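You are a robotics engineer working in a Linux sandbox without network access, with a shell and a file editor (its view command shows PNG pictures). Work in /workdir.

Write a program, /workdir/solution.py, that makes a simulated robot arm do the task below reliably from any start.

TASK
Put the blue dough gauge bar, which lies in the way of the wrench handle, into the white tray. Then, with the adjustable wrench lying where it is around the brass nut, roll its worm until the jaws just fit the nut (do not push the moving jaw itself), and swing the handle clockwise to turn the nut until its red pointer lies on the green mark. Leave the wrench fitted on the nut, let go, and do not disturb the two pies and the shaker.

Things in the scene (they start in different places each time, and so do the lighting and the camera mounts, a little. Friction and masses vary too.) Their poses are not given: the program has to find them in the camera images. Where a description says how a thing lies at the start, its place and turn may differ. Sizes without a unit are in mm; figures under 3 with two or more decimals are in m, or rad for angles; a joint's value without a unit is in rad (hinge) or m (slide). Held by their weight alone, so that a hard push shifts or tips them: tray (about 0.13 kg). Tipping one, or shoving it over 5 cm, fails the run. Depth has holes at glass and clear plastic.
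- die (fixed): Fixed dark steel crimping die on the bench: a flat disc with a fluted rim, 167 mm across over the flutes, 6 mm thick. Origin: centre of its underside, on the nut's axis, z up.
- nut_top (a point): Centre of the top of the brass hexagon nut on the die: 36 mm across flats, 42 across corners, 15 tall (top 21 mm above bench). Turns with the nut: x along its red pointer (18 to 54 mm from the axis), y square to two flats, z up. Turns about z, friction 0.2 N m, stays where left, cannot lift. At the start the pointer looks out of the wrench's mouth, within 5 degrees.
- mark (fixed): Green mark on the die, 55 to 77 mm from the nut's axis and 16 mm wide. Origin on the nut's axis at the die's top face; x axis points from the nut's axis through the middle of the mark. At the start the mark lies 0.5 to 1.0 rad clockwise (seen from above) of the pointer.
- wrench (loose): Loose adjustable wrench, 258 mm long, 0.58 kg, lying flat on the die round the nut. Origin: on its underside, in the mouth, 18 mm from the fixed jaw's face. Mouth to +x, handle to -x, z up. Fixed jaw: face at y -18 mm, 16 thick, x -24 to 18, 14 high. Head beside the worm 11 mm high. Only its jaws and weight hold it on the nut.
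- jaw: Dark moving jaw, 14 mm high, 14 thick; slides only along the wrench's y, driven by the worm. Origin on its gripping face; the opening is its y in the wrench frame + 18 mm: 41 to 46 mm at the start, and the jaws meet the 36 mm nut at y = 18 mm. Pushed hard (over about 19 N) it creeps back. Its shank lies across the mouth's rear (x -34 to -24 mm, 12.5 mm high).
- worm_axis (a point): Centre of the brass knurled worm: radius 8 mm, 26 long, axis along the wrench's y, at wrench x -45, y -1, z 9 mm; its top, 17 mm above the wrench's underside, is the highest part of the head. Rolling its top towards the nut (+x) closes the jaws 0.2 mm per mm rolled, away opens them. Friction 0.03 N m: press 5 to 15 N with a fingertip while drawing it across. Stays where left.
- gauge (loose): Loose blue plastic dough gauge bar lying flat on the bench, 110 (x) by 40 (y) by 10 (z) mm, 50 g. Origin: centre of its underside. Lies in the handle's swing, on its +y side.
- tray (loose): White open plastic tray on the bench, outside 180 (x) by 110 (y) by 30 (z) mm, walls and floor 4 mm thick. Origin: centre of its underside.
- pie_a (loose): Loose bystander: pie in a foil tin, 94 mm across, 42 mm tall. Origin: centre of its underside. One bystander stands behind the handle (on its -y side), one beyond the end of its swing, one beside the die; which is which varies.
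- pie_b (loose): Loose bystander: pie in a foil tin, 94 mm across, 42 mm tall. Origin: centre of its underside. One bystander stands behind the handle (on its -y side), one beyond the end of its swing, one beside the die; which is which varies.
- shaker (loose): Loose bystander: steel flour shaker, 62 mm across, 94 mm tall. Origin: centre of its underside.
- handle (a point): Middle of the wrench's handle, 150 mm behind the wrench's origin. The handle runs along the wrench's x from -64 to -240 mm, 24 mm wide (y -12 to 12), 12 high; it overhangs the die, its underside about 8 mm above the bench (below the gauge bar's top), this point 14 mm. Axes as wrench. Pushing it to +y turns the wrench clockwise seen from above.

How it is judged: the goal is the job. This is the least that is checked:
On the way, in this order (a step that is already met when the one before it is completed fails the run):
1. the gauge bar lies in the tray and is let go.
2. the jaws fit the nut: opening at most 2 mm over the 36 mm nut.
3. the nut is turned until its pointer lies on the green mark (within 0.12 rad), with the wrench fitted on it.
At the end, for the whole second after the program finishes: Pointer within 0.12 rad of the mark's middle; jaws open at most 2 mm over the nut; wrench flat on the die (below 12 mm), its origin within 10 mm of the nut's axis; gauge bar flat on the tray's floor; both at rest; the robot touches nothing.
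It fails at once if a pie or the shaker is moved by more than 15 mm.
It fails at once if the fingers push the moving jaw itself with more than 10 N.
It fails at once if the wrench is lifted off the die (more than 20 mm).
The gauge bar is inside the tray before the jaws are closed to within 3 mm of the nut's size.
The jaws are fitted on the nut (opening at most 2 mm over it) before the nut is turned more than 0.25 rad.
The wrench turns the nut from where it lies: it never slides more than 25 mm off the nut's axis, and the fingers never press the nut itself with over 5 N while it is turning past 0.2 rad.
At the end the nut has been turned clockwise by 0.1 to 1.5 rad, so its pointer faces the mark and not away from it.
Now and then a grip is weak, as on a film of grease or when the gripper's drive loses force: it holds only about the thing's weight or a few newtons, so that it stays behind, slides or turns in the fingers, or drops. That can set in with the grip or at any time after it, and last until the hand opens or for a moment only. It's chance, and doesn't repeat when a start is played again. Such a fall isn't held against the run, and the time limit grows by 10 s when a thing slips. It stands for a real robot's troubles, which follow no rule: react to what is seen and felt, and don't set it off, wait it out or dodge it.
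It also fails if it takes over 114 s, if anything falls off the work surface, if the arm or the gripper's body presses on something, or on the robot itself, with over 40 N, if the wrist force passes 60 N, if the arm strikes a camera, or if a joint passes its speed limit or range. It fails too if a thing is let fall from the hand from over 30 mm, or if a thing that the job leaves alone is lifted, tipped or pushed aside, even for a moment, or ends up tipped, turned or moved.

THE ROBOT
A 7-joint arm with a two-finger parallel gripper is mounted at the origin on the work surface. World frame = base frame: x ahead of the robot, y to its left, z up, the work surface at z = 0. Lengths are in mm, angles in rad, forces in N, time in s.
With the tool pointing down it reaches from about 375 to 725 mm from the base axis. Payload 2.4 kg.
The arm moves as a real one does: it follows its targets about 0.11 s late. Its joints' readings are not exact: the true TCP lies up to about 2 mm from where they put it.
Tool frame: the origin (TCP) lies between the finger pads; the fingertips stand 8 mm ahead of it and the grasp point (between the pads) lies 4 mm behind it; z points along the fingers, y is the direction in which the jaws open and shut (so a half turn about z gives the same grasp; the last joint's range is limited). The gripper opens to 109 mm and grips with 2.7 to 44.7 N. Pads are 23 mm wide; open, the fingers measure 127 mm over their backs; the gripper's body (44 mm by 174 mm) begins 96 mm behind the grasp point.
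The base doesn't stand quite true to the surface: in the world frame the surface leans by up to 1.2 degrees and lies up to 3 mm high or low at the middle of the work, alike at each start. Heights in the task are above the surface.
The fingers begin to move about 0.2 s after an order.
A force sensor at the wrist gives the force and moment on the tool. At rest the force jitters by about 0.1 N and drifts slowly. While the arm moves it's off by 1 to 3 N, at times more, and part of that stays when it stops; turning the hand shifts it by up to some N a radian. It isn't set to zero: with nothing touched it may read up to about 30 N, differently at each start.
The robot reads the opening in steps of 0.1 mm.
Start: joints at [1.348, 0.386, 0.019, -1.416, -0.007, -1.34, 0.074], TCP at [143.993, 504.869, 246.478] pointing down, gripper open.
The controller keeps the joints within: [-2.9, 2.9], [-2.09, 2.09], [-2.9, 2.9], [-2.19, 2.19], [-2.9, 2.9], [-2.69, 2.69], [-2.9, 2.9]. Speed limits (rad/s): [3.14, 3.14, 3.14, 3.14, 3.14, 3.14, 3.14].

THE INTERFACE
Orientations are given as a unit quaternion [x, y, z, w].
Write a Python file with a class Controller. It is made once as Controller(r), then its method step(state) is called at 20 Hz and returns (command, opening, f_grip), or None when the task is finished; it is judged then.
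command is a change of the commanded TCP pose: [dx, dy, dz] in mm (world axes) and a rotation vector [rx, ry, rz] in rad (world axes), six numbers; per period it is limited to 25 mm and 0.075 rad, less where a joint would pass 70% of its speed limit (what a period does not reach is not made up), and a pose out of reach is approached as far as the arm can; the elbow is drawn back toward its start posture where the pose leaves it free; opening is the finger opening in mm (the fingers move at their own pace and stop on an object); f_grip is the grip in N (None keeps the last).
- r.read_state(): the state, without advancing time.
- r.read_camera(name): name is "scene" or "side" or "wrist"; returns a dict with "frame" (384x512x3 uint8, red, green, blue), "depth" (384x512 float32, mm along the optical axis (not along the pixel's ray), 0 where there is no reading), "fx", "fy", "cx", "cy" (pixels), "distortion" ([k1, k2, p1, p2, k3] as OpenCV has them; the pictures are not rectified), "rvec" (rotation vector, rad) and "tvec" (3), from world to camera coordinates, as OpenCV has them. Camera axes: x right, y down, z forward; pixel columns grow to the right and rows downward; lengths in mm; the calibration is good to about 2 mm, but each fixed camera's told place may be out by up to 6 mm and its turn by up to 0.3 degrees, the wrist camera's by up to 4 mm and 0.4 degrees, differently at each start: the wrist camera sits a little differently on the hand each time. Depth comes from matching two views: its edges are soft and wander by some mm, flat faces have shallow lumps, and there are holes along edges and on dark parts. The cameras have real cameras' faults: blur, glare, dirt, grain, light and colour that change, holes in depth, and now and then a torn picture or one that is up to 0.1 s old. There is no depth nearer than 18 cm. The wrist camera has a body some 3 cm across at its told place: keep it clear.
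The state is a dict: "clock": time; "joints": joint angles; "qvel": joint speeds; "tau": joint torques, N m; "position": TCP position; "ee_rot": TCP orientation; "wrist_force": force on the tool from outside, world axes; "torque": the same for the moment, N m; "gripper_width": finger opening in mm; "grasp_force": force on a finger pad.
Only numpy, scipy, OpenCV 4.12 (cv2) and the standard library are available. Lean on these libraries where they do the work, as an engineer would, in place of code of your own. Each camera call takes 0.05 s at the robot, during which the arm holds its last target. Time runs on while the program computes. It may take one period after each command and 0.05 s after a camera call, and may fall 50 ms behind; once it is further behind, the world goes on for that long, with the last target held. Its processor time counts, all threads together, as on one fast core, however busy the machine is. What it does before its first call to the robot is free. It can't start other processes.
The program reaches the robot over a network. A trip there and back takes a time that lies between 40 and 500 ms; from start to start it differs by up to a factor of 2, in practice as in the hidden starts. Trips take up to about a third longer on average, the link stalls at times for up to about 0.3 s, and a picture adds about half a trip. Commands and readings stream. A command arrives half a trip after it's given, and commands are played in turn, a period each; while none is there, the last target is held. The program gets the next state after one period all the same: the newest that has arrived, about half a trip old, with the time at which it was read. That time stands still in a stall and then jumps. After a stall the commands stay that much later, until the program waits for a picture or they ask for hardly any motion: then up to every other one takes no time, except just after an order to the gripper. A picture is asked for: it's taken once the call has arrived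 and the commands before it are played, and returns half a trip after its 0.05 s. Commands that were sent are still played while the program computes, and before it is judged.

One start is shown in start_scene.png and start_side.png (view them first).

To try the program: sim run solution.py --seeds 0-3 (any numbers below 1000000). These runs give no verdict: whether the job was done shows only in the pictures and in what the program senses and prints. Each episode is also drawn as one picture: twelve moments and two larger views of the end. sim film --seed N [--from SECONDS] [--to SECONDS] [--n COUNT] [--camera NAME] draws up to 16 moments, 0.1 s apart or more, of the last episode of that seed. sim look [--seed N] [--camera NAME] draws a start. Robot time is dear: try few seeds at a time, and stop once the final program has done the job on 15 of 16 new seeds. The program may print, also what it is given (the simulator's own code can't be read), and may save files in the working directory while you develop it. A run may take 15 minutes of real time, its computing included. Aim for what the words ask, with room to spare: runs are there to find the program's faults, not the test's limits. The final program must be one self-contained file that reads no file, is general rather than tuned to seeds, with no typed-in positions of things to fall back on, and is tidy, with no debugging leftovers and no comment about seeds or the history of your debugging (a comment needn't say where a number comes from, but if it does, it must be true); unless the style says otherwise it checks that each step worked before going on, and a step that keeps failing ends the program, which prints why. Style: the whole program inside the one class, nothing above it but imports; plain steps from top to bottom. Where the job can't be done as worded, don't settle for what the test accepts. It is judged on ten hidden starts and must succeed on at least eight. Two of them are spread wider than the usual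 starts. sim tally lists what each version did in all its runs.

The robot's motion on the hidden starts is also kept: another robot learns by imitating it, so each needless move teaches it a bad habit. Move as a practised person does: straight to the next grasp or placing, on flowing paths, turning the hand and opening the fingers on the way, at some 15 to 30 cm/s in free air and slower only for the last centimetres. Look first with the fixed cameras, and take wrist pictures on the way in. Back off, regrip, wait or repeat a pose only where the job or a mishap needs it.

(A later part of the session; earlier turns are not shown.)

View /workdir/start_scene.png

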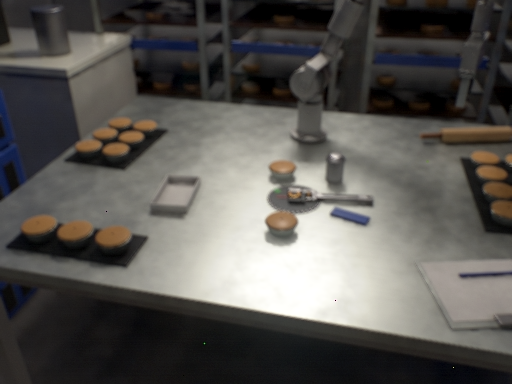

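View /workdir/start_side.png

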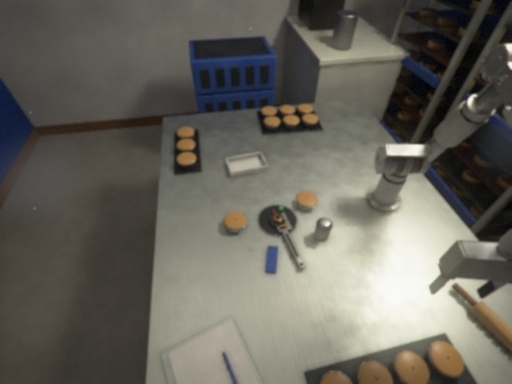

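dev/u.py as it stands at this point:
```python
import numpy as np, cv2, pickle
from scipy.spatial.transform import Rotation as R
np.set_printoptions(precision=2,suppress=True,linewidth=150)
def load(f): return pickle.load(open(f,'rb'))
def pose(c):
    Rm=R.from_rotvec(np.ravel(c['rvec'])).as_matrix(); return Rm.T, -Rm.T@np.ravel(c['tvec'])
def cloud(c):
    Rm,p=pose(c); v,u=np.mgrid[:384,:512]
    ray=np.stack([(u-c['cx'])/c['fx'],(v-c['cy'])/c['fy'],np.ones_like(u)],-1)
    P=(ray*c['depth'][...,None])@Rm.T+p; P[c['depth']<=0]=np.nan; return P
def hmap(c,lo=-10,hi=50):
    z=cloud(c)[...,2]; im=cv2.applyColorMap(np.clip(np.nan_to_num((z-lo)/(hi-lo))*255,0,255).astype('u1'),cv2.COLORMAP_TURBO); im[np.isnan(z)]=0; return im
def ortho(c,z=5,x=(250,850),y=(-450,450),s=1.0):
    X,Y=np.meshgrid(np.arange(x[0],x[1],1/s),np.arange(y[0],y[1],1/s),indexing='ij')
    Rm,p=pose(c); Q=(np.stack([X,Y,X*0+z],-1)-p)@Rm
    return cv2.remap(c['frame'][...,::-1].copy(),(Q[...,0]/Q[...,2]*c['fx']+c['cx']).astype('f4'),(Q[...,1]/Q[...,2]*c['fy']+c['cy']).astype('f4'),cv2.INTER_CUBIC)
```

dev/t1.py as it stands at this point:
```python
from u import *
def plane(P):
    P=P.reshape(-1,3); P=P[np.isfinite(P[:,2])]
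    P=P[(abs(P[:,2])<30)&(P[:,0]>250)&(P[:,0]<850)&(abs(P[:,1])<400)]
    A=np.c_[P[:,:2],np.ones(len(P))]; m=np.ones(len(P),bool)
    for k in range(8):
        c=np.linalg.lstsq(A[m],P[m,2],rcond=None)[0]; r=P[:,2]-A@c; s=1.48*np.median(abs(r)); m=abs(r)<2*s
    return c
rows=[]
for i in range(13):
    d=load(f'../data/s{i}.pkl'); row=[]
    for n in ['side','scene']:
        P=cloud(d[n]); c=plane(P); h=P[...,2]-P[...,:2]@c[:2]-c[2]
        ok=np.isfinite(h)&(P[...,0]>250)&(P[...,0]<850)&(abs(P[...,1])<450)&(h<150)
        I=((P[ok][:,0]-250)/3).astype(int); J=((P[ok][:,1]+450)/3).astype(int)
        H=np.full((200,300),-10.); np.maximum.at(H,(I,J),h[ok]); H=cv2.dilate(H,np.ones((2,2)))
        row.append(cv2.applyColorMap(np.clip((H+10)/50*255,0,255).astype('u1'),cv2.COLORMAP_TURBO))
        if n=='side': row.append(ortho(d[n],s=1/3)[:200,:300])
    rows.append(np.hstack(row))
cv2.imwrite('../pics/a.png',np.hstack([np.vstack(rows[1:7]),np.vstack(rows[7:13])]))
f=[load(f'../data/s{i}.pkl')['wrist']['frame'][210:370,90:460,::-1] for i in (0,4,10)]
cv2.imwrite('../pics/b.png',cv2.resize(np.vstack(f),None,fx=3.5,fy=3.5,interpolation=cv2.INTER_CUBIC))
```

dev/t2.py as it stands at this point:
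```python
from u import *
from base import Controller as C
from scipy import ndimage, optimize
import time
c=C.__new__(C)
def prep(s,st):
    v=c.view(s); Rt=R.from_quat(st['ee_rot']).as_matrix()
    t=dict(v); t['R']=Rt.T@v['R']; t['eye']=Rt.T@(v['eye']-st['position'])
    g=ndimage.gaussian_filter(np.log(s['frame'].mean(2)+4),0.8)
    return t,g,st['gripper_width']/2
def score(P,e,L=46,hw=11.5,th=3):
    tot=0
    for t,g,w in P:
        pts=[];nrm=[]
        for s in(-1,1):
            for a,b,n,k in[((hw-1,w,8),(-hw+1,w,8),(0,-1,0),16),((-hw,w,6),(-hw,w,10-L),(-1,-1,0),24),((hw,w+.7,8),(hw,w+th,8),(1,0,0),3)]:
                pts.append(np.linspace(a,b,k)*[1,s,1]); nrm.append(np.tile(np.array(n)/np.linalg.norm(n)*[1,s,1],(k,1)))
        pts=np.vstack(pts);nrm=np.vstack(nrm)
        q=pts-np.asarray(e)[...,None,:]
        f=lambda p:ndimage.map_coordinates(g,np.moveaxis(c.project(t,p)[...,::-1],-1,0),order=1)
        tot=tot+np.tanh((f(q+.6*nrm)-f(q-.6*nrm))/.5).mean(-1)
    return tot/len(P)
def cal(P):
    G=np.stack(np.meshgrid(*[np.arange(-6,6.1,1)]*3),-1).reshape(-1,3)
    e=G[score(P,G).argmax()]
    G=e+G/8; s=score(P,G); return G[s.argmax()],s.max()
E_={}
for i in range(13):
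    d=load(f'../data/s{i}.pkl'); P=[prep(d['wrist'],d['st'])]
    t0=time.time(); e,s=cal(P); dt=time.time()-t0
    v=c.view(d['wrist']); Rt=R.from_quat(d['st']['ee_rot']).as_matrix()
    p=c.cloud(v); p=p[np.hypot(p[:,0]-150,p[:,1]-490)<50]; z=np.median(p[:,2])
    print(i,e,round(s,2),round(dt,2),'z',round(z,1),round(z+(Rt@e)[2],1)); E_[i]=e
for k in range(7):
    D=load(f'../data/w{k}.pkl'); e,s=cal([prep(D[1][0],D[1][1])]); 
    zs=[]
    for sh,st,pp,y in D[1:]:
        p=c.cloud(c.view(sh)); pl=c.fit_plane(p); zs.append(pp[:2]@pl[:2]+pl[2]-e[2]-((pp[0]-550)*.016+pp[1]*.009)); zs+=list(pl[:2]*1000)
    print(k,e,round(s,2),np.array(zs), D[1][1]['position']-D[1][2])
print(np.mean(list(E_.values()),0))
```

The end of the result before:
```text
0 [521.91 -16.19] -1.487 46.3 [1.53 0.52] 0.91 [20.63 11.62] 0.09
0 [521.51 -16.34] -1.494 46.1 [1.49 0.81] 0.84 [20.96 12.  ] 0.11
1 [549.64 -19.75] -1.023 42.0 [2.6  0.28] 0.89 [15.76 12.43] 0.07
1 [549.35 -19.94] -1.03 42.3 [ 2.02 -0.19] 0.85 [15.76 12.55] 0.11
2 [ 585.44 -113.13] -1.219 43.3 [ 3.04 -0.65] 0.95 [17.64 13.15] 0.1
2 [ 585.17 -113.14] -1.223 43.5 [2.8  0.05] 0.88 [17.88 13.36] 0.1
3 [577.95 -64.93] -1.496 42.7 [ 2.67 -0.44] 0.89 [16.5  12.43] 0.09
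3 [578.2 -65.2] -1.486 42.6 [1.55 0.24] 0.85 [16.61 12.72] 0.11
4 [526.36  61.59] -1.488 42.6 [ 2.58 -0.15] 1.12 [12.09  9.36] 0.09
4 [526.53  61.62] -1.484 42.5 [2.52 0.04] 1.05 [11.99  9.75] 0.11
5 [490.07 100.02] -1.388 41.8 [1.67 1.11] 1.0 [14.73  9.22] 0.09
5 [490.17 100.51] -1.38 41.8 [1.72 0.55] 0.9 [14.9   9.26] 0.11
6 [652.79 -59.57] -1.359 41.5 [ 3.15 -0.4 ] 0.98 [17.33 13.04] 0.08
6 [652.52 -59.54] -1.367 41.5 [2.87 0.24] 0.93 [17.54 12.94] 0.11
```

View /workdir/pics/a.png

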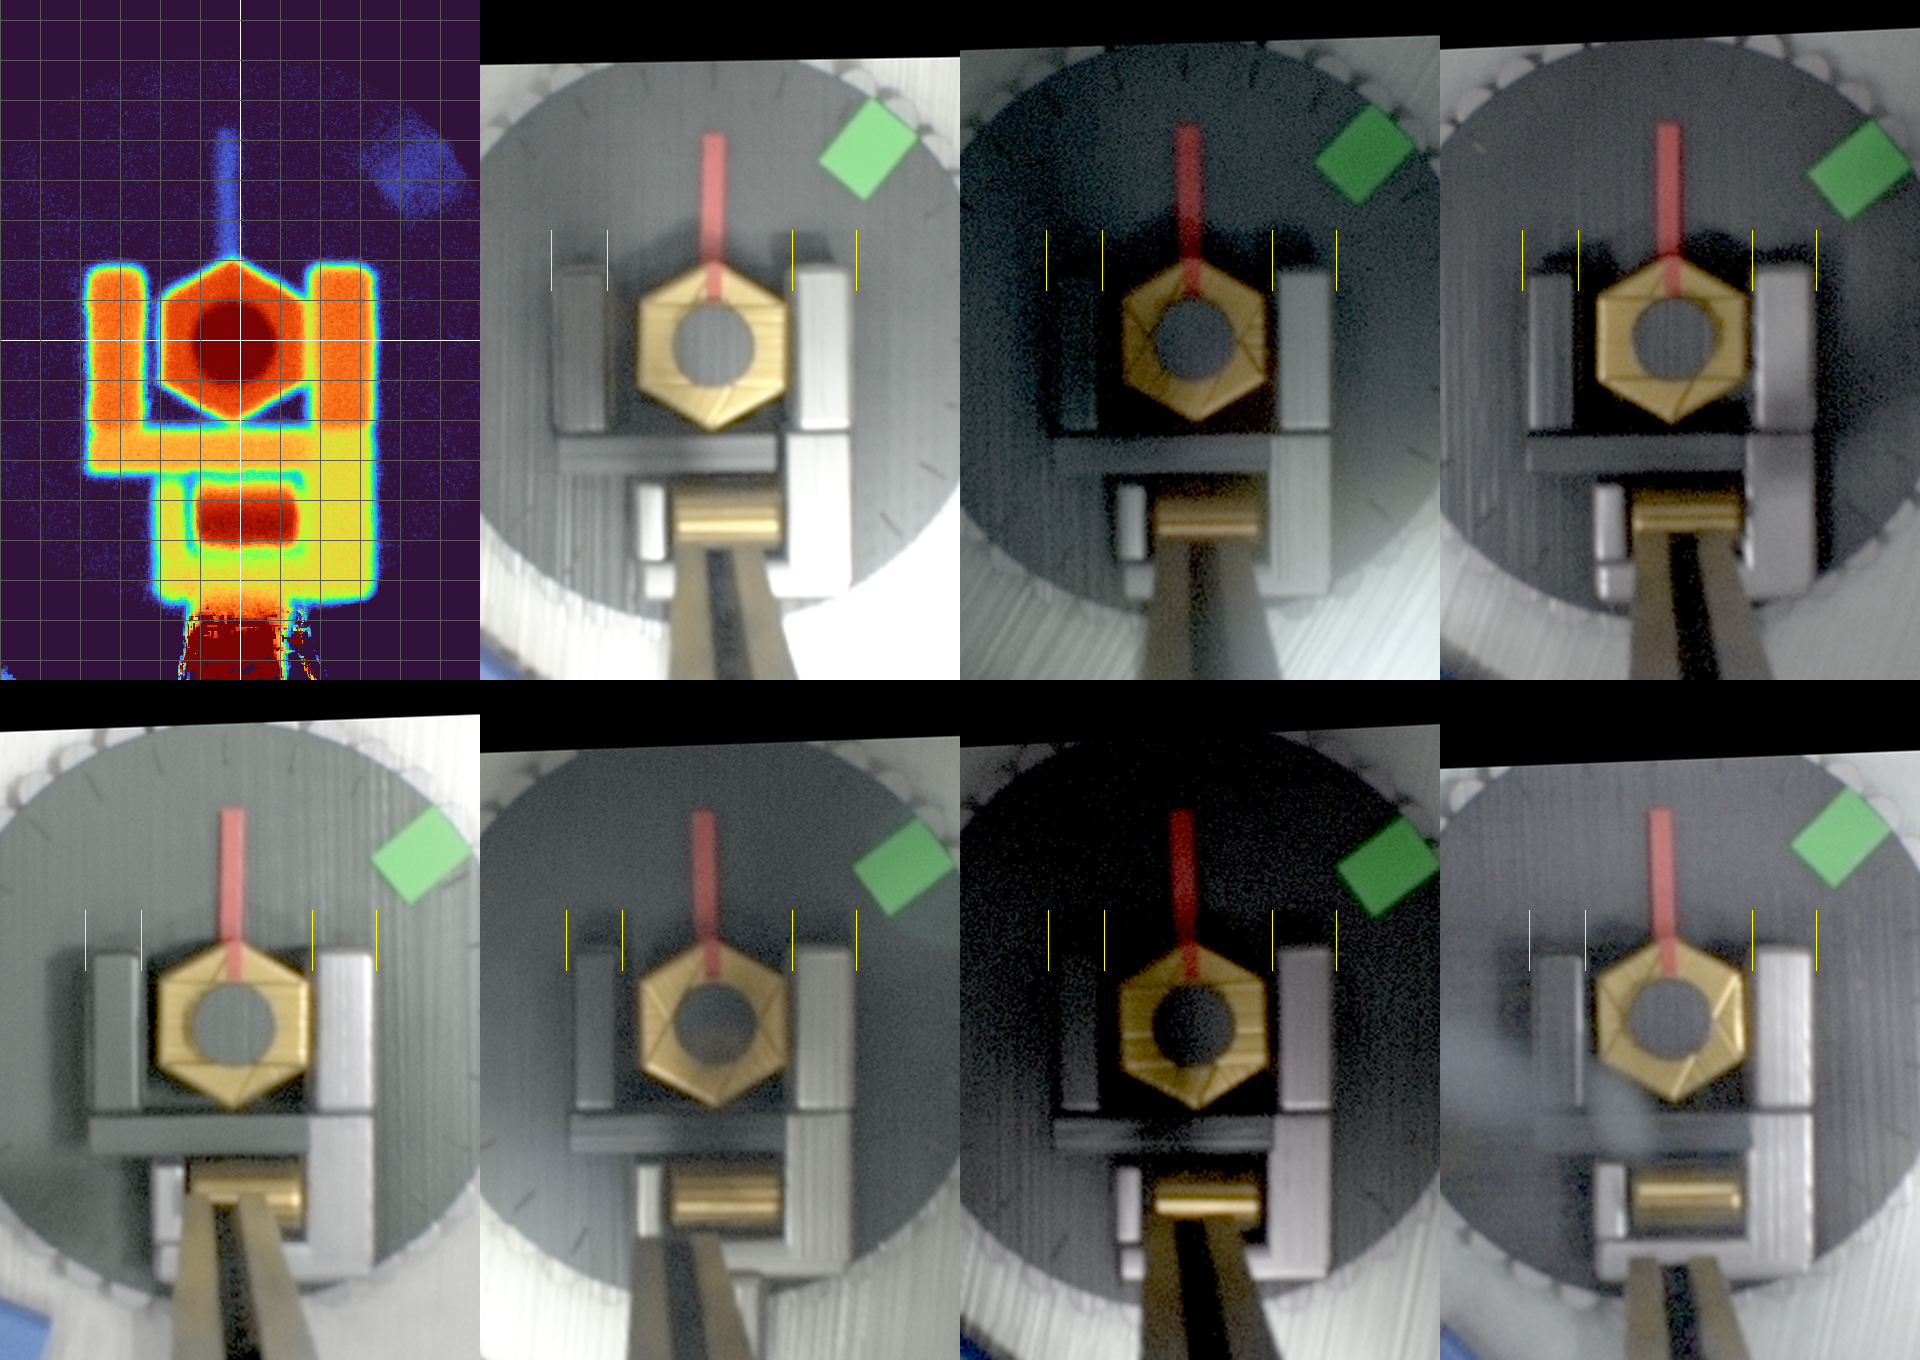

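```bash
cd /workdir; cat > solution.py <<'E'
from types import SimpleNamespace

import cv2
import numpy as np
from scipy import ndimage, optimize, special
from scipy.spatial.transform import Rotation


class Controller:
    """Puts the gauge bar in the tray, fits the wrench on the nut and turns the nut to the mark.

    The job is a generator (`run`) that yields one command per period. The hand always points
    down, so its pose is a position and a yaw. Units: mm, rad, N, s. A "height" is above the bench.
    """

    # Robot
    PERIOD = 0.05
    TIP = 8.0                   # fingertips ahead of the TCP
    PAD = 11.5                  # half the width of a pad
    FINGER = 9.0                # thickness of a finger
    STIFFNESS = 4.0             # N per mm that the target lies below a contact
    MAX_TWIST = 2.55            # hand yaw against the arm's bearing, within the last joint's range
    EASY_REACH = 690.0
    FAST, SLOW, TURN_RATE = 260.0, 60.0, 1.3
    TRAVEL = 120.0              # fingertip height that clears the shaker

    # Things
    BAR = (55.0, 20.0)          # half sizes
    RIM = (88.0, 53.0)          # half sizes to the middle of the tray's walls
    DIE_TOP = 6.0
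    NUT = 36.0
    WORM = (-45.0, -1.0)        # in the wrench's frame
    WORM_TOP = 23.0
    WORM_GAIN = 0.2             # mm of jaw per mm rolled
    HANDLE, HANDLE_HALF = 150.0, 12.0

    # Work
    PRESS = 10.0
    STROKE = 17.0
    FITTED = 37.2               # largest measured opening that counts as a fit
    ON_MARK = 0.05

    def __init__(self, r):
        cv2.setNumThreads(1)
        self.r = r
        self.state = r.read_state()
        self.opening, self.grip = 109.0, 25.0
        self.mount_error = np.zeros(3)
        self.job = self.run()

    def step(self, state):
        self.state = state
        try:
            return next(self.job, None)
        except RuntimeError as why:
            print(f"Stopped: {why}")
            return None

    # ------------------------------------------------------------------ the job

    def run(self):
        self.survey()
        yield from self.put_bar_in_tray()
        yield from self.fit_jaws()
        yield from self.turn_nut()
        print(f"Done: jaws {self.wrench.opening:.1f} mm, pointer {self.wrench.to_go:+.3f} rad from the mark.")

    def survey(self):
        """Finds everything roughly with a fixed camera and calibrates the wrist camera."""
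        for name in ("side", "side", "scene"):
            if self.find_layout(self.picture(name)):
                break
        else:
            raise RuntimeError("the fixed cameras do not show the bar, the tray and the wrench")
        for _ in range(3):
            asked = self.r.read_state()["clock"]
            view = self.picture("wrist")
            # A picture takes about as long as a command does to show up in the readings.
            self.lag = np.clip(self.state["clock"] - asked, 0.25, 0.8)
            if self.calibrate_wrist(view):
                break
        else:
            raise RuntimeError("the wrist camera does not show the finger pads")
        self.adopt_measured_pose()

    def put_bar_in_tray(self):
        place, yaw = self.bar.xy, self.grasp_yaw(self.bar.yaw, self.bar.xy, self.yaw)
        yield from self.move((self.at(self.within_reach(place), self.TRAVEL), yaw, self.FAST))
        for attempt in range(5):
            yield from self.locate_bar()
            if self.bar_in_tray():
                return
            if attempt == 4:
                break
            if (yield from self.pick_bar()) and (yield from self.carry_bar()):
                yield from self.place_bar()
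            else:
                print("The bar is not in the fingers: looking for it.")
                self.opening = 109.0
                yield from self.travel(self.within_reach(self.state["position"][:2]), self.yaw)
        raise RuntimeError("the bar is not in the tray after four tries")

    def locate_bar(self):
        """Measures the bar from above; a fixed camera helps if it is not under the hand."""
        for name in ("wrist", "wrist", "scene", "side"):
            if name != "wrist":
                rough = self.find_bar_roughly(self.top_view(self.picture(name)))
                if rough is None:
                    continue
                self.opening = 109.0
                yield from self.travel(self.within_reach(rough.xy), self.grasp_yaw(rough.yaw, rough.xy, self.yaw))
            bar = self.measure_bar((yield from self.look()))
            if bar is not None:
                self.bar = bar
                return
        raise RuntimeError("the bar cannot be found")

    def bar_in_tray(self):
        corners = self.bar.xy + self.local(np.array([[1, 1], [1, -1], [-1, 1], [-1, -1]]) * self.BAR, 0, -self.bar.yaw)
        inside = self.box(self.local(corners, self.tray.xy, self.tray.yaw), self.RIM).max() < 2
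        return inside and self.bar.tilt < 0.06 and self.bar.height < 18

    def pick_bar(self):
        bar = self.bar
        yaw = self.grasp_yaw(bar.yaw, bar.xy, self.yaw)
        grasp = np.r_[bar.xy, bar.z - 7.0 + self.TIP]
        self.opening, self.grip = 62.0, 25.0
        yield from self.move((grasp + [0, 0, 45], yaw, self.FAST),
                             (grasp + [0, 0, 10], yaw, 150.0), (grasp, yaw, self.SLOW))
        self.opening = 0.0
        yield from self.wait_for(lambda: self.state["gripper_width"] < 44 and self.state["grasp_force"] > 1
                                 or self.state["gripper_width"] < 30, 2.5)
        return self.holding()

    def holding(self):
        return 33 < self.state["gripper_width"] < 48

    def carry_bar(self):
        yaw = self.grasp_yaw(self.tray.yaw, self.tray.xy, (self.yaw + self.wrench.yaw) / 2)
        for command in self.travel(self.within_reach(self.tray.xy), yaw):
            yield command
        for _ in range(3):
            view = yield from self.look()
            if not self.holding():
                return False
            if self.measure_tray(view):
                return True
        raise RuntimeError("the wrist camera does not show the tray")

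    def place_bar(self):
        tray = self.tray
        yaw = self.grasp_yaw(tray.yaw, tray.xy, self.yaw)
        along = self.unit(yaw)
        xy = tray.xy + along * np.clip((self.within_reach(tray.xy) - tray.xy) @ along, -15, 15)
        yield from self.move((self.at(xy, 55), yaw, self.FAST), (self.at(xy, 18), yaw, 150.0),
                             (self.at(xy, 7.5), yaw, self.SLOW))
        self.opening = 60.0
        yield from self.wait_for(lambda: self.state["gripper_width"] > 46, 2.5)
        yield from self.move((self.at(xy, 50), yaw, 200.0), (self.at(self.within_reach(xy), self.TRAVEL), yaw, self.FAST))

    def fit_jaws(self):
        yaw = self.hand_yaw(self.wrench.yaw, self.wrench.xy)
        self.opening, self.grip = 0.0, 40.0
        yield from self.travel(self.on_wrench(-50, 0), yaw, 70.0)
        yield from self.inspect_wrench()
        self.press_z = None
        for _ in range(4):
            yield from self.roll_worm((self.wrench.opening - self.NUT + 0.8) / self.WORM_GAIN)
            yield from self.inspect_wrench()
            if self.wrench.opening < self.FITTED:
                return
        raise RuntimeError(f"the jaws stay {self.wrench.opening:.1f} mm open")

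    def roll_worm(self, length):
        """Draws the flat tips of the shut fingers over the worm, in as few strokes as they allow."""
        strokes = int(np.ceil(length / self.STROKE))
        half = max(length / strokes, 8.0) / 2
        yaw = self.hand_yaw(self.wrench.yaw, self.wrench.xy)
        start, end = (self.on_wrench(self.WORM[0] + x, self.WORM[1]) for x in (-half, half))
        if self.press_z is None:
            yield from self.feel_worm(start, yaw)
        else:
            yield from self.move((np.r_[start, self.press_z + 8], yaw, 150.0), (np.r_[start, self.press_z], yaw, 30.0))
        down, up = self.press_z, self.press_z + 7
        draw = [(np.r_[end, down], yaw, 25.0), (np.r_[end, up], yaw, 40.0)]
        back = [(np.r_[start, up], yaw, 80.0), (np.r_[start, down], yaw, 30.0)]
        yield from self.move(*draw, *(back + draw) * (strokes - 1),
                             (self.at(self.on_wrench(-50, 0), 60), yaw, 150.0), blend=0.2)

    def feel_worm(self, xy, yaw):
        """Sets the fingertips on the worm and finds the height at which they press just right."""
        top = self.at(xy, self.WORM_TOP)
        yield from self.move((top + [0, 0, 12], yaw, 150.0), (top + [0, 0, 4], yaw, 40.0))
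        free = yield from self.weigh()
        z = top[2] - self.PRESS / self.STIFFNESS
        for _ in range(5):
            yield from self.move((np.r_[xy, z], yaw, 20.0), blend=0.2)
            force = (yield from self.weigh()) - free
            z -= (self.PRESS - force) / self.STIFFNESS
            if abs(force - self.PRESS) < 4:
                self.press_z = z
                yield from self.move((np.r_[xy, z], yaw, 20.0), blend=0.1)
                return
        raise RuntimeError("the fingertips do not find the worm")

    def turn_nut(self):
        for _ in range(4):
            yield from self.swing_handle()
            yield from self.inspect_wrench()
            if np.linalg.norm(self.wrench.xy - self.wrench.nut) > 9:
                raise RuntimeError("the wrench has slid off the nut")
            if abs(self.wrench.to_go) < self.ON_MARK:
                return
        raise RuntimeError(f"the pointer stays {self.wrench.to_go:+.2f} rad from the mark")

    def swing_handle(self):
        """Pushes the handle round the nut with the side of the shut fingers."""
        w = self.wrench
        side = np.sign(w.to_go)                 # the fingers stand on this side (y) of the handle
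        first, last = w.yaw, w.yaw + w.to_go

        def beside(angle, gap, height):
            yaw = self.hand_yaw(angle, w.nut - self.HANDLE * self.unit(angle))
            skew = self.wrap(yaw - angle)
            fingers = self.FINGER * abs(np.cos(skew)) + self.PAD * abs(np.sin(skew))
            xy = w.nut + self.local(np.array([-self.HANDLE, side * (self.HANDLE_HALF + fingers + gap)]), 0, -angle)
            return self.at(xy, height), yaw

        arc = [(*beside(angle, 0, 8), 90.0) for angle in np.linspace(first, last, 16)[1:]]
        yield from self.move((*beside(first, 10, 40), self.FAST), (*beside(first, 10, 8), 120.0),
                             (*beside(first, 0, 8), 40.0), *arc[:-1], (*arc[-1][:2], 40.0))
        w.yaw = last
        w.xy = w.nut
        yield from self.move((*beside(last, 6, 12), self.SLOW), (*beside(last, 6, 45), 200.0),
                             (self.at(self.on_wrench(-55, 0), 80), self.yaw, self.FAST))

    def inspect_wrench(self):
        for _ in range(3):
            if self.measure_wrench((yield from self.look())):
                return
        raise RuntimeError("the wrist camera does not show the wrench, the pointer and the mark")

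    # ------------------------------------------------------------------ motion

    def adopt_measured_pose(self):
        self.pos = np.array(self.state["position"], float)
        self.rot = Rotation.from_quat(self.state["ee_rot"])
        x, y, _ = self.rot.apply([1, 0, 0])
        bearing = np.arctan2(self.pos[1], self.pos[0])
        self.yaw = bearing + self.wrap(np.arctan2(y, x) - bearing)

    def command(self, pos, yaw):
        rot = Rotation.from_euler("xz", [np.pi, yaw])
        change = np.r_[pos - self.pos, (rot * self.rot.inv()).as_rotvec()]
        self.pos, self.rot, self.yaw = np.array(pos), rot, yaw
        return change, self.opening, self.grip

    def move(self, *waypoints, blend=0.35):
        """One flowing move through (position, yaw, speed) waypoints; corners are blended."""
        poses = np.array([np.r_[self.pos, self.yaw]] + [np.r_[p, yaw] for p, yaw, _ in waypoints])
        legs = np.diff(poses, axis=0)
        speeds = [speed for _, _, speed in waypoints]
        spans = np.maximum(np.linalg.norm(legs[:, :3], axis=1) / speeds, abs(legs[:, 3]) / self.TURN_RATE)
        knots = np.r_[0, np.cumsum(spans + 1e-6)]
        window = np.hanning(round(blend / self.PERIOD) + 2)[1:-1]
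        times = np.arange(-blend + 2 * self.PERIOD, knots[-1] + blend, self.PERIOD)
        path = [np.convolve(np.interp(times, knots, axis), window / window.sum(), "valid") for axis in poses.T]
        for pose in np.transpose(path):
            yield self.command(pose[:3], pose[3])

    def travel(self, xy, yaw, height=TRAVEL):
        """Goes over the bystanders to a place."""
        here, there = self.at(self.pos[:2], self.TRAVEL), self.at(xy, self.TRAVEL)
        rise = [(here - [0, 0, 15], self.yaw, self.FAST)] if self.pos[2] < here[2] - 20 else []
        sink = [(self.at(xy, height), yaw, self.FAST)] if height < self.TRAVEL else []
        yield from self.move(*rise, (there, yaw, self.FAST), *sink)

    def wait_for(self, done, timeout):
        for _ in range(round(timeout / self.PERIOD)):
            yield self.command(self.pos, self.yaw)
            if done():
                return

    def weigh(self):
        """The vertical force on the hand, once the readings have caught up with the commands."""
        until = self.state["clock"] + self.lag
        yield from self.wait_for(lambda: self.state["clock"] >= until and abs(self.state["qvel"]).max() < 0.01, 2.0)
        return self.state["wrist_force"][2]

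    def look(self):
        """A wrist picture with the arm at rest."""
        for _ in range(4):
            yield self.command(self.pos, self.yaw)
        view = self.picture("wrist")
        if abs(self.state["qvel"]).max() < 0.02 and np.linalg.norm(self.state["position"] - self.pos) > 3:
            self.adopt_measured_pose()
        return view

    def hand_yaw(self, yaw, xy):
        """The yaw nearest to the given one that the last joint allows at this place."""
        bearing = np.arctan2(xy[1], xy[0])
        return bearing + np.clip(self.wrap(yaw - bearing), -self.MAX_TWIST, self.MAX_TWIST)

    def grasp_yaw(self, axis, xy, near):
        """Of the two yaws along an axis, the allowed one nearest to `near`."""
        bearing = np.arctan2(xy[1], xy[0])
        twists = self.wrap(np.array([axis, axis + np.pi]) - bearing)
        return min(bearing + twists[abs(twists) < self.MAX_TWIST], key=lambda yaw: abs(yaw - near))

    # ------------------------------------------------------------------ geometry

    @staticmethod
    def wrap(angle):
        return (angle + np.pi) % (2 * np.pi) - np.pi

    @staticmethod
    def unit(angle):
        return np.stack([np.cos(angle), np.sin(angle)], -1)

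    @staticmethod
    def local(xy, origin, yaw):
        """Points in the frame that has this origin and yaw."""
        c, s = np.cos(yaw), np.sin(yaw)
        return (xy - origin) @ np.array([[c, -s], [s, c]])

    @staticmethod
    def box(xy, half):
        """How far points lie outside a centred rectangle (negative inside)."""
        return np.maximum(abs(xy[..., 0]) - half[0], abs(xy[..., 1]) - half[1])

    @staticmethod
    def level(plane, xy):
        return xy @ plane[:2] + plane[2]

    def at(self, xy, height):
        """The TCP position that puts the fingertips at this height over the bench."""
        return np.r_[xy, self.level(self.bench, xy) + height + self.TIP]

    def on_wrench(self, x, y):
        return self.wrench.xy + self.local(np.array([x, y]), 0, -self.wrench.yaw)

    def within_reach(self, xy):
        return xy * min(1.0, self.EASY_REACH / np.linalg.norm(xy))

    # ------------------------------------------------------------------ cameras

    def picture(self, name):
        """A picture with its camera pose and a world point for each pixel (NaN without depth)."""
        shot = self.r.read_camera(name)
        self.state = self.r.read_state()
        axes = Rotation.from_rotvec(np.ravel(shot["rvec"])).as_matrix().T
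        eye = -axes @ np.ravel(shot["tvec"])
        if name == "wrist":
            eye = eye + Rotation.from_quat(self.state["ee_rot"]).apply(self.mount_error)
        focal, centre = np.array([shot["fx"], shot["fy"]]), np.array([shot["cx"], shot["cy"]])
        depth = np.where(shot["depth"] > 0, shot["depth"], np.nan)
        pixels = np.dstack(np.meshgrid(np.arange(depth.shape[1]), np.arange(depth.shape[0])))
        points = np.dstack([(pixels - centre) / focal * depth[..., None], depth]) @ axes.T + eye
        return SimpleNamespace(rgb=shot["frame"].astype(np.float32), points=points,
                               axes=axes, eye=eye, focal=focal, centre=centre)

    @staticmethod
    def sample(view, image, points):
        """The image's values where the world points (rows x columns x 3) appear."""
        seen = (points - view.eye) @ view.axes
        pixels = seen[..., :2] / seen[..., 2:] * view.focal + view.centre
        return cv2.remap(image, pixels.astype(np.float32), None, cv2.INTER_LINEAR, borderMode=cv2.BORDER_REPLICATE)

    def fit_plane(self, points, plane, bands):
        """Refits a plane z = ax + by + c to the points within each of the narrowing bands."""
        for band in bands:
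            near = points[abs(points[:, 2] - self.level(plane, points[:, :2])) < band]
            plane = np.linalg.lstsq(np.c_[near[:, :2], np.ones(len(near))], near[:, 2], rcond=None)[0]
        return plane

    def heights(self, view):
        """Refits the bench to a wrist picture and gives each pixel's height above it."""
        points = view.points[::4, ::4].reshape(-1, 3)
        rise = points[:, 2] - self.level(self.bench, points[:, :2])
        if np.sum(abs(rise) < 20) > 500:
            guess = self.bench + [0, 0, np.percentile(rise[abs(rise) < 20], 25)]
            self.bench = self.fit_plane(points, guess, (3, 2.5, 2, 2, 2))
        return view.points[..., 2] - self.level(self.bench, view.points[..., :2])

    def calibrate_wrist(self, view):
        """Finds the wrist camera's mounting error from the outline of the open pads."""
        y, z = self.state["gripper_width"] / 2 + 0.3, self.TIP - 2
        edges = [((self.PAD - 1, y, z), (1 - self.PAD, y, z), (0, -1, 0), 16),
                 ((-self.PAD, y, z - 2), (-self.PAD, y, z - 42), (-0.7, -0.7, 0), 24),
                 ((self.PAD, y + 0.7, z), (self.PAD, y + 3, z), (1, 0, 0), 4)]
        outline = np.vstack([np.linspace(a, b, n) * [1, s, 1] for a, b, _, n in edges for s in (1, -1)])
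        outward = np.vstack([np.tile(out, (n, 1)) * [1, s, 1] for _, _, out, n in edges for s in (1, -1)])
        grey = cv2.GaussianBlur(view.rgb.mean(2), (0, 0), 0.8)
        grey /= cv2.GaussianBlur(grey, (0, 0), 12) + 3
        tool = Rotation.from_quat(self.state["ee_rot"]).as_matrix()
        error = np.zeros(3)
        for spacing in (1.0, 0.15):
            tried = error + spacing * np.mgrid[-6:7, -6:7, -6:7].reshape(3, -1).T
            outside, inside = (self.sample(view, grey, (outline + s * outward - tried[:, None]) @ tool.T
                                           + self.state["position"]) for s in (0.6, -0.6))
            contrast = np.tanh(outside - inside).mean(1)
            error = tried[contrast.argmax()]
        if contrast.max() < 0.2 or abs(error).max() > 6.5:
            return False
        self.mount_error = error
        return True

    # ------------------------------------------------------------------ rough finding (fixed cameras)

    def top_view(self, view, cell=4.0):
        """Height and log colour on a grid over the bench."""
        points = view.points.reshape(-1, 3)
        points = points[(points[:, 0] > 150) & (np.hypot(points[:, 0], points[:, 1]) < 900)]
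        plane = self.fit_plane(points[::5], np.zeros(3), (30, 15, 8, 6, 6))
        xy = np.stack(np.mgrid[140:900:cell, -800:800:cell], -1)
        rows, columns = np.clip(np.round((points[:, :2] - xy[0, 0]) / cell), 0, np.array(xy.shape[:2]) - 1).astype(int).T
        rise = points[:, 2] - self.level(plane, points[:, :2])
        height = np.full(xy.shape[:2], -np.inf, np.float32)
        np.maximum.at(height, (rows, columns), np.where(rise < 130, rise, -np.inf))
        nearest = ndimage.distance_transform_edt(np.isinf(height), return_distances=False, return_indices=True)
        colour = np.log(self.sample(view, view.rgb, np.dstack([xy, self.level(plane, xy) + 8])) + 8)
        reach = abs(np.linalg.norm(xy, axis=2) - 560) < 270
        blue = colour[..., 2] - colour[..., 0]
        return SimpleNamespace(xy=xy, cell=cell, plane=plane, reach=reach, height=height[tuple(nearest)],
                               dark=-colour.mean(2), blue=blue - np.median(blue[reach]))

    def match(self, top, image, shape, allowed, turns=24):
        """The pose at which the image is highest on a shape's first mask against its second."""
        patch = top.cell * np.stack(np.mgrid[-32:33, -32:33], -1)
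        best = SimpleNamespace(score=-np.inf)
        for yaw in np.arange(turns) * np.pi / turns:
            on, off = shape(self.local(patch, 0, yaw))
            score = np.where(allowed, cv2.filter2D(image, -1, on / on.sum() - off / off.sum()), -np.inf)
            if score.max() > best.score:
                best = SimpleNamespace(score=score.max(), xy=top.xy.reshape(-1, 2)[score.argmax()], yaw=yaw)
        return best

    def find_bar_roughly(self, top):
        bar = self.match(top, top.blue, lambda p: (self.box(p, self.BAR) < 0, abs(self.box(p, self.BAR) - 12) < 8),
                         top.reach & (top.height > -20))
        return bar if bar.score > 0.12 else None

    def find_layout(self, view):
        top = self.top_view(view)
        bar = self.find_bar_roughly(top)
        if bar is None:
            return False
        tray = self.match(top, np.clip(top.height, 0, 25),
                          lambda p: (abs(self.box(p, self.RIM)) < 6, abs(abs(self.box(p, self.RIM)) - 24) < 7), top.reach)
        die = self.match(top, top.dark,
                         lambda p: [abs(np.linalg.norm(p, axis=2) - radius) < 10 for radius in (68, 98)],
                         abs(np.linalg.norm(top.xy - bar.xy, axis=2) - 175) < 85, turns=1)
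        # The handle is the low ridge that runs out from the die and is not blue.
        ridge = np.where((top.height < 35) & (top.blue < bar.score / 2), np.clip(top.height, 0, 20), 0)
        yaws = np.arange(-np.pi, np.pi, 0.03)
        rays = die.xy - np.arange(90, 235, 4)[:, None, None] * self.unit(yaws)
        along = ndimage.map_coordinates(ndimage.gaussian_filter(ridge, 1.5),
                                        np.moveaxis((rays - top.xy[0, 0]) / top.cell, -1, 0), order=1).mean(0)
        self.bench, self.bar, self.tray = top.plane, bar, tray
        self.wrench = SimpleNamespace(xy=die.xy, yaw=yaws[along.argmax()])
        return tray.score > 6 and die.score > 0.15 and along.max() > 9

    # ------------------------------------------------------------------ measuring (wrist camera)

    def measure_bar(self, view):
        """The pose of the bar's top face, or None."""
        height = self.heights(view)
        colour = np.log(cv2.blur(view.rgb, (5, 5)) + 8)
        blue = colour[..., 2] - colour[..., 0]
        blue = np.where((height > 3) & (height < 90), blue - np.median(blue), 0)
        seed = self.largest_patch(blue > max(0.1, 0.4 * np.percentile(blue, 99)))
        points = view.points[seed & np.isfinite(height)]
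        if len(points) < 800:
            return None
        face = self.fit_plane(points[::3], np.array([0, 0, np.median(points[:, 2])]), (60, 8, 4, 2.5, 2))
        on_face = abs(view.points[..., 2] - self.level(face, view.points[..., :2])) < 3
        # Glare can bleach part of the bar, so its whole flat top is tried as well as the blue.
        for patch in (seed, self.largest_patch(on_face, seed)):
            outline = view.points[patch & on_face][:, :2].astype(np.float32)
            if len(outline) < 800:
                continue
            xy, size, degrees = cv2.minAreaRect(outline)
            if 98 < max(size) < 120 and 32 < min(size) < 48:
                xy = np.array(xy)
                z = self.level(face, xy)
                return SimpleNamespace(xy=xy, z=z, yaw=np.radians(degrees + 90 * (size[1] > size[0])),
                                       height=z - self.level(self.bench, xy),
                                       tilt=np.linalg.norm((face - self.bench)[:2]))
        return None

    @staticmethod
    def largest_patch(mask, within=True):
        """The solid patch of the mask that has the most pixels in `within`."""
        mask = cv2.morphologyEx(mask.astype(np.uint8), cv2.MORPH_CLOSE, np.ones((5, 5), np.uint8))
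        count, labels = cv2.connectedComponents(cv2.morphologyEx(mask, cv2.MORPH_OPEN, np.ones((9, 9), np.uint8)))
        return labels == 1 + np.bincount(labels[(labels > 0) & within], minlength=count + 1)[1:].argmax()

    def measure_tray(self, view):
        """Refits the tray's pose to the top of its rim."""
        rim = view.points[abs(self.heights(view) - 29) < 5][:, :2]
        rim = rim[abs(self.box(self.local(rim, self.tray.xy, self.tray.yaw), self.RIM)) < 30][::3]
        if len(rim) < 200:
            return False
        pose = np.r_[self.tray.xy, self.tray.yaw]
        for slack in (10, 2):
            fit = optimize.least_squares(lambda q: self.box(self.local(rim, q[:2], q[2]), self.RIM), pose,
                                         loss="cauchy", f_scale=slack, x_scale=[1, 1, 0.01], max_nfev=25)
            pose = fit.x
        if np.mean(abs(fit.fun) < 3) < 0.5:
            return False
        self.tray = SimpleNamespace(xy=pose[:2], yaw=pose[2])
        return True

    def head_relief(self, q, xy, softness):
        """Height over the die of a wrench (x, y, yaw, opening) round a nut (x, y)."""
        x, y = self.local(xy, q[:2], q[2]).T
        jaw = q[3] - 18
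        blocks = [(-24, 18, -34, -18, 14), (-24, 18, jaw, jaw + 14, 14), (-34, -24, -18, jaw + 14, 12.5),
                  (-64, -24, -34, -17, 11), (-64, -35, -20, 22, 11), (-53, -37, -14, 12, 15.5),
                  (-240, -64, -12, 12, 14)]
        parts = [(np.minimum(np.minimum(x - x0, x1 - x), np.minimum(y - y0, y1 - y)), top)
                 for x0, x1, y0, y1, top in blocks]
        flats = self.unit(q[2] + np.radians([30, 90, 150]))
        parts.append((self.NUT / 2 - abs(flats @ (xy - q[4:]).T).max(0), 15))
        relief = np.max([top * special.expit(inside / softness) for inside, top in parts], axis=0)
        stud = 10 - np.linalg.norm(xy - q[4:], axis=1)
        return relief + 4 * special.expit(stud / softness)

    def measure_wrench(self, view):
        """Refits the wrench, its opening and the nut to the depth; reads pointer and mark by colour."""
        height = self.heights(view) - self.DIE_TOP
        near = (np.linalg.norm(view.points[..., :2] - self.wrench.xy, axis=2) < 75) & (height < 22)
        if near.sum() < 5000:
            return False
        every = max(1, near.sum() // 7000)
        xy, height = view.points[near][::every, :2], height[near][::every]
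        q = np.r_[self.wrench.xy, self.wrench.yaw, 41.0, self.wrench.xy]
        for softness, thin in ((4.0, 6), (1.5, 4), (0.6, 1)):
            fit = optimize.least_squares(lambda q: self.head_relief(q, xy[::thin], softness) - height[::thin], q,
                                         loss="soft_l1", f_scale=2, x_scale=[1, 1, 0.02, 1, 1, 1],
                                         ftol=1e-4, max_nfev=20)
            q = fit.x
        self.resid = np.mean(abs(fit.fun))
        pointer = self.colour_bearing(view, q[4:], 0, (30, 50))
        mark = self.colour_bearing(view, q[4:], 1, (58, 70))
        if np.mean(abs(fit.fun)) > 1.8 or pointer is None or mark is None or abs(self.wrap(pointer - q[2])) > 0.3:
            return False
        self.wrench = SimpleNamespace(xy=q[:2], yaw=q[2], opening=q[3], nut=q[4:], pointer=pointer,
                                      to_go=self.wrap(mark - pointer))
        return True

    def colour_bearing(self, view, nut, channel, radii):
        """The direction from the nut to the red (0) or green (1) patch between two radii, or None."""
        angles = np.arange(0, 2 * np.pi, 0.005)
        xy = nut + np.arange(*radii)[:, None, None] * self.unit(angles)
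        rgb = self.sample(view, view.rgb, np.dstack([xy, self.level(self.bench, xy) + self.DIE_TOP + 1.5])).mean(0)
        excess = (rgb[:, channel] - np.delete(rgb, channel, 1).max(1))
        excess = ndimage.gaussian_filter1d(excess - np.median(excess), 3, mode="wrap")
        peak = excess.argmax()
        if excess[peak] < 6:
            return None
        offsets = self.wrap(angles - angles[peak])
        return angles[peak] + offsets[(abs(offsets) < 0.3) & (excess > excess[peak] / 2)].mean()
E
cat > dev/logpart.py <<'E'

Base = Controller
class Controller(Base):
    def __init__(s, r):
        import os, time
        s.shots=[]; s.trace=[]; s.phase=''
        class W:
            def read_state(_): return r.read_state()
            def read_camera(_, n):
                c=r.read_camera(n); s.shots.append((n,c,r.read_state())); return c
        s.tag=None
        Base.__init__(s, W())
    def step(s, st):
        out=Base.step(s, st)
        s.trace.append((st, getattr(s,'pos',None), getattr(s,'yaw',None), s.opening))
        if out is None:
            import pickle
            tag='%08d'%(int(s.shots[0][1]['frame'].astype(int).sum())%10**8)
            print('log',tag)
            pickle.dump(dict(shots=s.shots,trace=s.trace,lag=getattr(s,'lag',0)),open(f'/workdir/data/r{tag}.pkl','wb'))
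        return out
    def say(s,*a):
        f=lambda v: {k:f(x) for k,x in vars(v).items()} if isinstance(v,SimpleNamespace) else (np.round(v,3 if np.ndim(v)==0 else 1).tolist() if isinstance(v,(np.ndarray,float,np.floating)) else v)
        print('%.1f'%s.state['clock'],*[f(x) for x in a])
    def calibrate_wrist(s,v):
        o=Base.calibrate_wrist(s,v); s.say('cal',o,s.mount_error,'lag',s.lag); return o
    def measure_bar(s,v):
        o=Base.measure_bar(s,v); s.say('bar',o); return o
    def measure_tray(s,v):
        a=s.tray; o=Base.measure_tray(s,v); s.say('tray',o,s.tray,s.tray.xy-a.xy,'w',s.state['gripper_width']); return o
    def measure_wrench(s,v):
        o=Base.measure_wrench(s,v); s.say('wrench',o,s.wrench); return o
    def weigh(s):
        o=yield from Base.weigh(s); s.say('weigh',o,'h',s.state['position'][2]-s.at(s.pos[:2],0)[2],'cmd',s.pos[2]-s.at(s.pos[:2],0)[2]); return o
E
cat > dev/go.sh <<'E'
cd /workdir; cat solution.py dev/logpart.py > dev/logged.py; sim run dev/logged.py --seeds $1 | grep -v drawn
E
cat > dev/off.py <<'E'
import sys; sys.path.insert(0,'..')
from u import *
from solution import Controller as C
from types import SimpleNamespace as NS
import time
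class Rb:
    def read_state(s): return s.st
    def read_camera(s,n): return s.c
rb=Rb(); rb.st=None
def pic(c,n,shot,st): rb.c,rb.st=shot,st; return c.picture(n)
if __name__=='__main__':
  for i in range(13):
    d=load(f'../data/s{i}.pkl'); c=C(rb); t0=time.time()
    ok2=c.find_layout(pic(c,'scene',d['scene'],d['st'])); b=c.wrench
    ok=c.find_layout(pic(c,'side',d['side'],d['st'])); t1=time.time()-t0
    o=c.calibrate_wrist(pic(c,'wrist',d['wrist'],d['st']))
    p=pic(c,'wrist',d['wrist'],d['st']).points.reshape(-1,3); z=np.median(p[np.hypot(p[:,0]-150,p[:,1]-490)<50,2])
    print(i,ok,ok2,c.bar.xy,c.tray.xy,c.wrench.xy,round(c.wrench.yaw,2),b.xy-c.wrench.xy,round(b.yaw,2),round(t1,2),o,c.mount_error,round(z,1))
  for k in range(7):
    D=load(f'../data/w{k}.pkl'); c=C(rb); c.find_layout(pic(c,'side',*D[0][:2]))
    print(c.calibrate_wrist(pic(c,'wrist',*D[1][:2])),c.mount_error); t0=time.time()
    b=c.measure_bar(pic(c,'wrist',*D[1][:2])); print(b.xy,np.array([b.z,b.yaw,b.height,b.tilt]),round(time.time()-t0,2),c.level(c.bench,b.xy)-(b.xy-[550,0])@[.016,.009])
    w0=c.wrench
    for x in D[2:]:
        c.wrench=w0;t0=time.time();o=c.measure_wrench(pic(c,'wrist',*x[:2])); print('  ',o,np.hstack(list(vars(c.wrench).values())),round(time.time()-t0,2),c.resid)
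E
cd dev; python3 off.py
```

```text
0 True True [600. 124.] [ 564. -244.] [524. -12.] -1.46 [ 0. -4.] 0.22 0.37 True [ 2.85 -1.3   0.7 ] 1.7
1 True True [544. 152.] [ 616. -240.] [548. -20.] -1.01 [ 8. -4.] -2.27 0.38 True [2.55 2.55 0.  ] 1.3
2 False True [140. 796.] [ 596. -400.] [236. 632.] 2.65 [ 28. 164.] 1.72 0.37 True [-0.3  -0.15 -2.85] -3.6
3 True True [628.  48.] [ 600. -380.] [ 588. -112.] -1.19 [ 0. -4.] -2.66 0.38 True [ 0.6  -0.3   1.15] -1.8
4 True True [616. 220.] [ 576. -288.] [540.  68.] -1.46 [-4. -4.] -1.46 0.38 True [ 3.7 -0.7 -1. ] 2.0
5 True True [716.  96.] [ 528. -252.] [656. -48.] -1.34 [-188.  688.] -0.29 0.39 True [ 0.55 -1.3   2.85] 1.4
6 True True [560. 252.] [ 644. -316.] [496. 108.] -1.34 [-4. -8.] 0.07 0.39 True [-1.7  -1.15 -2.45] -3.7
7 True True [652. 132.] [ 548. -348.] [632. -24.] -1.13 [8. 4.] -1.1 0.38 True [1.6  1.45 0.4 ] -0.6
8 True True [640. 232.] [ 556. -324.] [576.  80.] -1.4 [4. 0.] -1.4 0.38 True [0.85 0.7  0.7 ] -2.3
9 True True [520.  56.] [ 532. -292.] [496. -96.] -1.1 [-20. -44.] -0.35 0.37 True [ 0.55 -1.85  0.7 ] -0.3
10 True True [636. 132.] [ 576. -308.] [560.  -8.] -1.4 [8. 0.] -1.43 0.37 True [ 2.85  2.45 -1.85] 0.8
11 True True [196. 692.] [ 576. -368.] [180. 796.] 1.72 [ 284. -688.] 0.13 0.37 True [-0.7  0.3  2.3] -0.5
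12 True True [556. 128.] [ 472. -428.] [472. -32.] -1.46 [ 0. -4.] 0.04 0.37 True [ 3.85 -1.45 -1.45] -1.1
True [ 3.55 -1.45  1.15]
[600.91 124.35] [14.13  0.98  9.95  0.  ] 0.02 2.2412958329084143
   True [523.49 -19.64  -1.48  46.51 525.16 -18.47   4.78  -0.68] 0.08 0.90577736837891
   True [523.15 -19.6   -1.49  46.16 524.76 -18.13   4.78  -0.68] 0.09 0.8460734768525431
True [ 2.55  2.55 -0.15]
[543.44 153.96] [13.76  1.4   9.7   0.  ] 0.02 2.780395988800363
   True [548.63 -23.31  -1.02  42.2  550.35 -22.9    5.28  -0.79] 0.07 0.8719971989684444
   True [548.56 -23.48  -1.02  42.44 550.41 -22.94   5.28  -0.79] 0.08 0.8311523728301894
True [ 1.6 -0.3  1.4]
[628.1   47.73] [11.86  1.35 10.04  0.  ] 0.02 0.14964751755679884
   True [ 586.17 -114.59   -1.21   43.61  588.04 -113.87    5.07   -0.87] 0.07 0.9131983341281756
   True [ 585.97 -114.53   -1.22   43.63  588.33 -114.15    5.07   -0.87] 0.08 0.8640888860241707
True [ 1.15 -0.55 -3.55]
[655.    69.23] [12.01  1.27 10.05  0.  ] 0.02 -0.33605873475048575
Traceback (most recent call last):
  File "/workdir/dev/off.py", line 25, in <module>
    c.wrench=w0;t0=time.time();o=c.measure_wrench(pic(c,'wrist',*x[:2])); print('  ',o,np.hstack(list(vars(c.wrench).values())),round(time.time()-t0,2),c.resid)
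                                                                                                                                                        ^^^^^^^
AttributeError: 'Controller' object has no attribute 'resid'
```

```bash
cd /workdir; python3 - <<'E'
s=open('solution.py').read()
s=s.replace('''        reach = abs(np.linalg.norm(xy, axis=2) - 560) < 270
        blue = colour[..., 2] - colour[..., 0]
        return SimpleNamespace(xy=xy, cell=cell, plane=plane, reach=reach, height=height[tuple(nearest)],
                               dark=-colour.mean(2), blue=blue - np.median(blue[reach]))
''','''        height = height[tuple(nearest)]
        reach = abs(np.linalg.norm(xy, axis=2) - 550) < 250
        blue = self.blueness(colour)
        blue = np.where(height < 60, np.maximum(blue - np.median(blue[reach]), 0), 0)
        return SimpleNamespace(xy=xy, cell=cell, plane=plane, reach=reach, height=height,
                               dark=-colour.mean(2), blue=blue)

    @staticmethod
    def blueness(log_rgb):
        return log_rgb[..., 2] - log_rgb[..., :2].mean(-1)
''')
s=s.replace('''        colour = np.log(cv2.blur(view.rgb, (5, 5)) + 8)
        blue = colour[..., 2] - colour[..., 0]
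''','''        blue = self.blueness(np.log(cv2.blur(view.rgb, (5, 5)) + 8))
''')
s=s.replace('''abs(self.box(p, self.BAR) - 12) < 8),
                         top.reach & (top.height > -20))''','''abs(self.box(p, self.BAR) - 12) < 8),
                         top.reach)''')
s=s.replace('''        # The handle is the low ridge that runs out from the die and is not blue.
''','''        # The handle is the low ridge that runs out from the die, anticlockwise of the bar.
''')
s=s.replace('''        yaws = np.arange(-np.pi, np.pi, 0.03)
''','''        yaws = np.arctan2(*(die.xy - bar.xy)[::-1]) + np.arange(0.2, 1.4, 0.02)
''')
s=s.replace('''        self.resid = np.mean(abs(fit.fun))
''','')
open('solution.py','w').write(s)
E
cd dev; sed -i 's/,c.resid)/)/; s/c.bar.xy,c.tray.xy/round(c.bar.score,2),round(c.tray.score,1),c.bar.xy,c.tray.xy/' off.py; python3 off.py
```

```text
0 True True 0.46 11.2 [600. 124.] [ 564. -244.] [524. -12.] -1.46 [ 0. -4.] -1.47 0.38 True [ 2.85 -1.3   0.7 ] 1.7
1 True True 0.53 12.0 [544. 152.] [ 616. -240.] [548. -20.] -1.01 [ 8. -4.] -1.03 0.37 True [2.55 2.55 0.  ] 1.3
2 True True 0.44 11.0 [656.  64.] [ 596. -400.] [584. -64.] -1.46 [ 4. -4.] -1.41 0.37 True [-0.3  -0.15 -2.85] -3.6
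3 True True 0.48 10.5 [628.  48.] [ 600. -380.] [ 588. -112.] -1.2 [ 0. -4.] -1.22 0.37 True [ 0.6  -0.3   1.15] -1.8
4 True True 0.55 11.6 [616. 220.] [ 576. -288.] [540.  68.] -1.45 [-4. -4.] -1.46 0.36 True [ 3.7 -0.7 -1. ] 2.0
5 True True 0.46 9.6 [716.  96.] [ 528. -252.] [656. -48.] -1.35 [-196.  692.] -0.23 0.37 True [ 0.55 -1.3   2.85] 1.4
6 True True 0.37 10.8 [560. 252.] [ 644. -316.] [496. 108.] -1.35 [-4. -8.] -1.33 0.35 True [-1.7  -1.15 -2.45] -3.7
7 True True 0.39 9.4 [652. 132.] [ 548. -348.] [632. -24.] -1.12 [8. 4.] -1.08 0.36 True [1.6  1.45 0.4 ] -0.6
8 True True 0.54 11.2 [640. 232.] [ 556. -324.] [576.  80.] -1.41 [4. 0.] -1.4 0.37 True [0.85 0.7  0.7 ] -2.3
9 True True 0.4 10.8 [520.  56.] [ 532. -292.] [496. -96.] -1.11 [-20. -44.] -0.52 0.37 True [ 0.55 -1.85  0.7 ] -0.3
10 True True 0.42 10.5 [636. 132.] [ 576. -308.] [560.  -8.] -1.39 [8. 0.] -1.43 0.38 True [ 2.85  2.45 -1.85] 0.8
11 True True 0.46 11.1 [524. 272.] [ 576. -368.] [460. 116.] -1.42 [ 4. -8.] -1.4 0.37 True [-0.7  0.3  2.3] -0.5
12 True False 0.42 10.2 [556. 128.] [ 472. -428.] [472. -32.] -1.45 [ 0. -4.] -1.43 0.37 True [ 3.85 -1.45 -1.45] -1.1
True [ 3.55 -1.45  1.15]
[600.84 124.25] [14.13  0.98  9.96  0.  ] 0.02 2.241393727889233
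   True [523.49 -19.64  -1.48  46.51 525.16 -18.47   4.78  -0.68] 0.07
   True [523.15 -19.6   -1.49  46.16 524.76 -18.13   4.78  -0.68] 0.08
True [ 2.55  2.55 -0.15]
[543.45 154.19] [13.77  1.4   9.71  0.  ] 0.02 2.78022289568061
   True [548.63 -23.31  -1.02  42.21 550.35 -22.9    5.28  -0.79] 0.08
   True [548.56 -23.48  -1.02  42.44 550.41 -22.94   5.28  -0.79] 0.08
True [ 1.6 -0.3  1.4]
[628.17  47.78] [11.84  1.36 10.01  0.  ] 0.02 0.14939884964365358
   True [ 586.17 -114.59   -1.21   43.61  588.04 -113.87    5.07   -0.87] 0.07
   True [ 585.97 -114.53   -1.22   43.63  588.33 -114.15    5.07   -0.87] 0.08
True [ 1.15 -0.55 -3.55]
[655.05  69.24] [12.    1.27 10.04  0.  ] 0.02 -0.33615036551946353
   True [578.38 -66.01  -1.49  43.   580.2  -65.55   4.8   -0.87] 0.08
   True [578.84 -66.25  -1.48  42.65 580.36 -65.49   4.79  -0.87] 0.08
True [ 3.7  -0.45 -0.85]
[606.42 215.97] [15.34  1.12  9.71  0.  ] 0.02 2.7858025131649664
   True [527.01  57.96  -1.49  42.86 528.47  58.57   4.84  -0.95] 0.11
   True [527.24  58.05  -1.48  42.6  528.58  59.18   4.84  -0.95] 0.08
True [-1.45 -1.   -2.15]
[558.92 250.08] [11.46  1.09 10.1   0.  ] 0.02 -1.0283154424960443
   True [490.69 101.65  -1.38  41.88 492.1  103.74   4.96  -0.96] 0.09
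   True [490.59 102.11  -1.37  42.03 492.34 103.59   4.95  -0.97] 0.08
True [ 1.3  -1.85  2.4 ]
[713.67  91.72] [16.04  0.96  9.71  0.01] 0.02 2.8908530046487138
   True [654.74 -60.39  -1.36  41.58 657.12 -60.16   4.96  -0.82] 0.08
   True [654.53 -60.38  -1.36  41.68 657.11 -59.94   4.96  -0.81] 0.08
```

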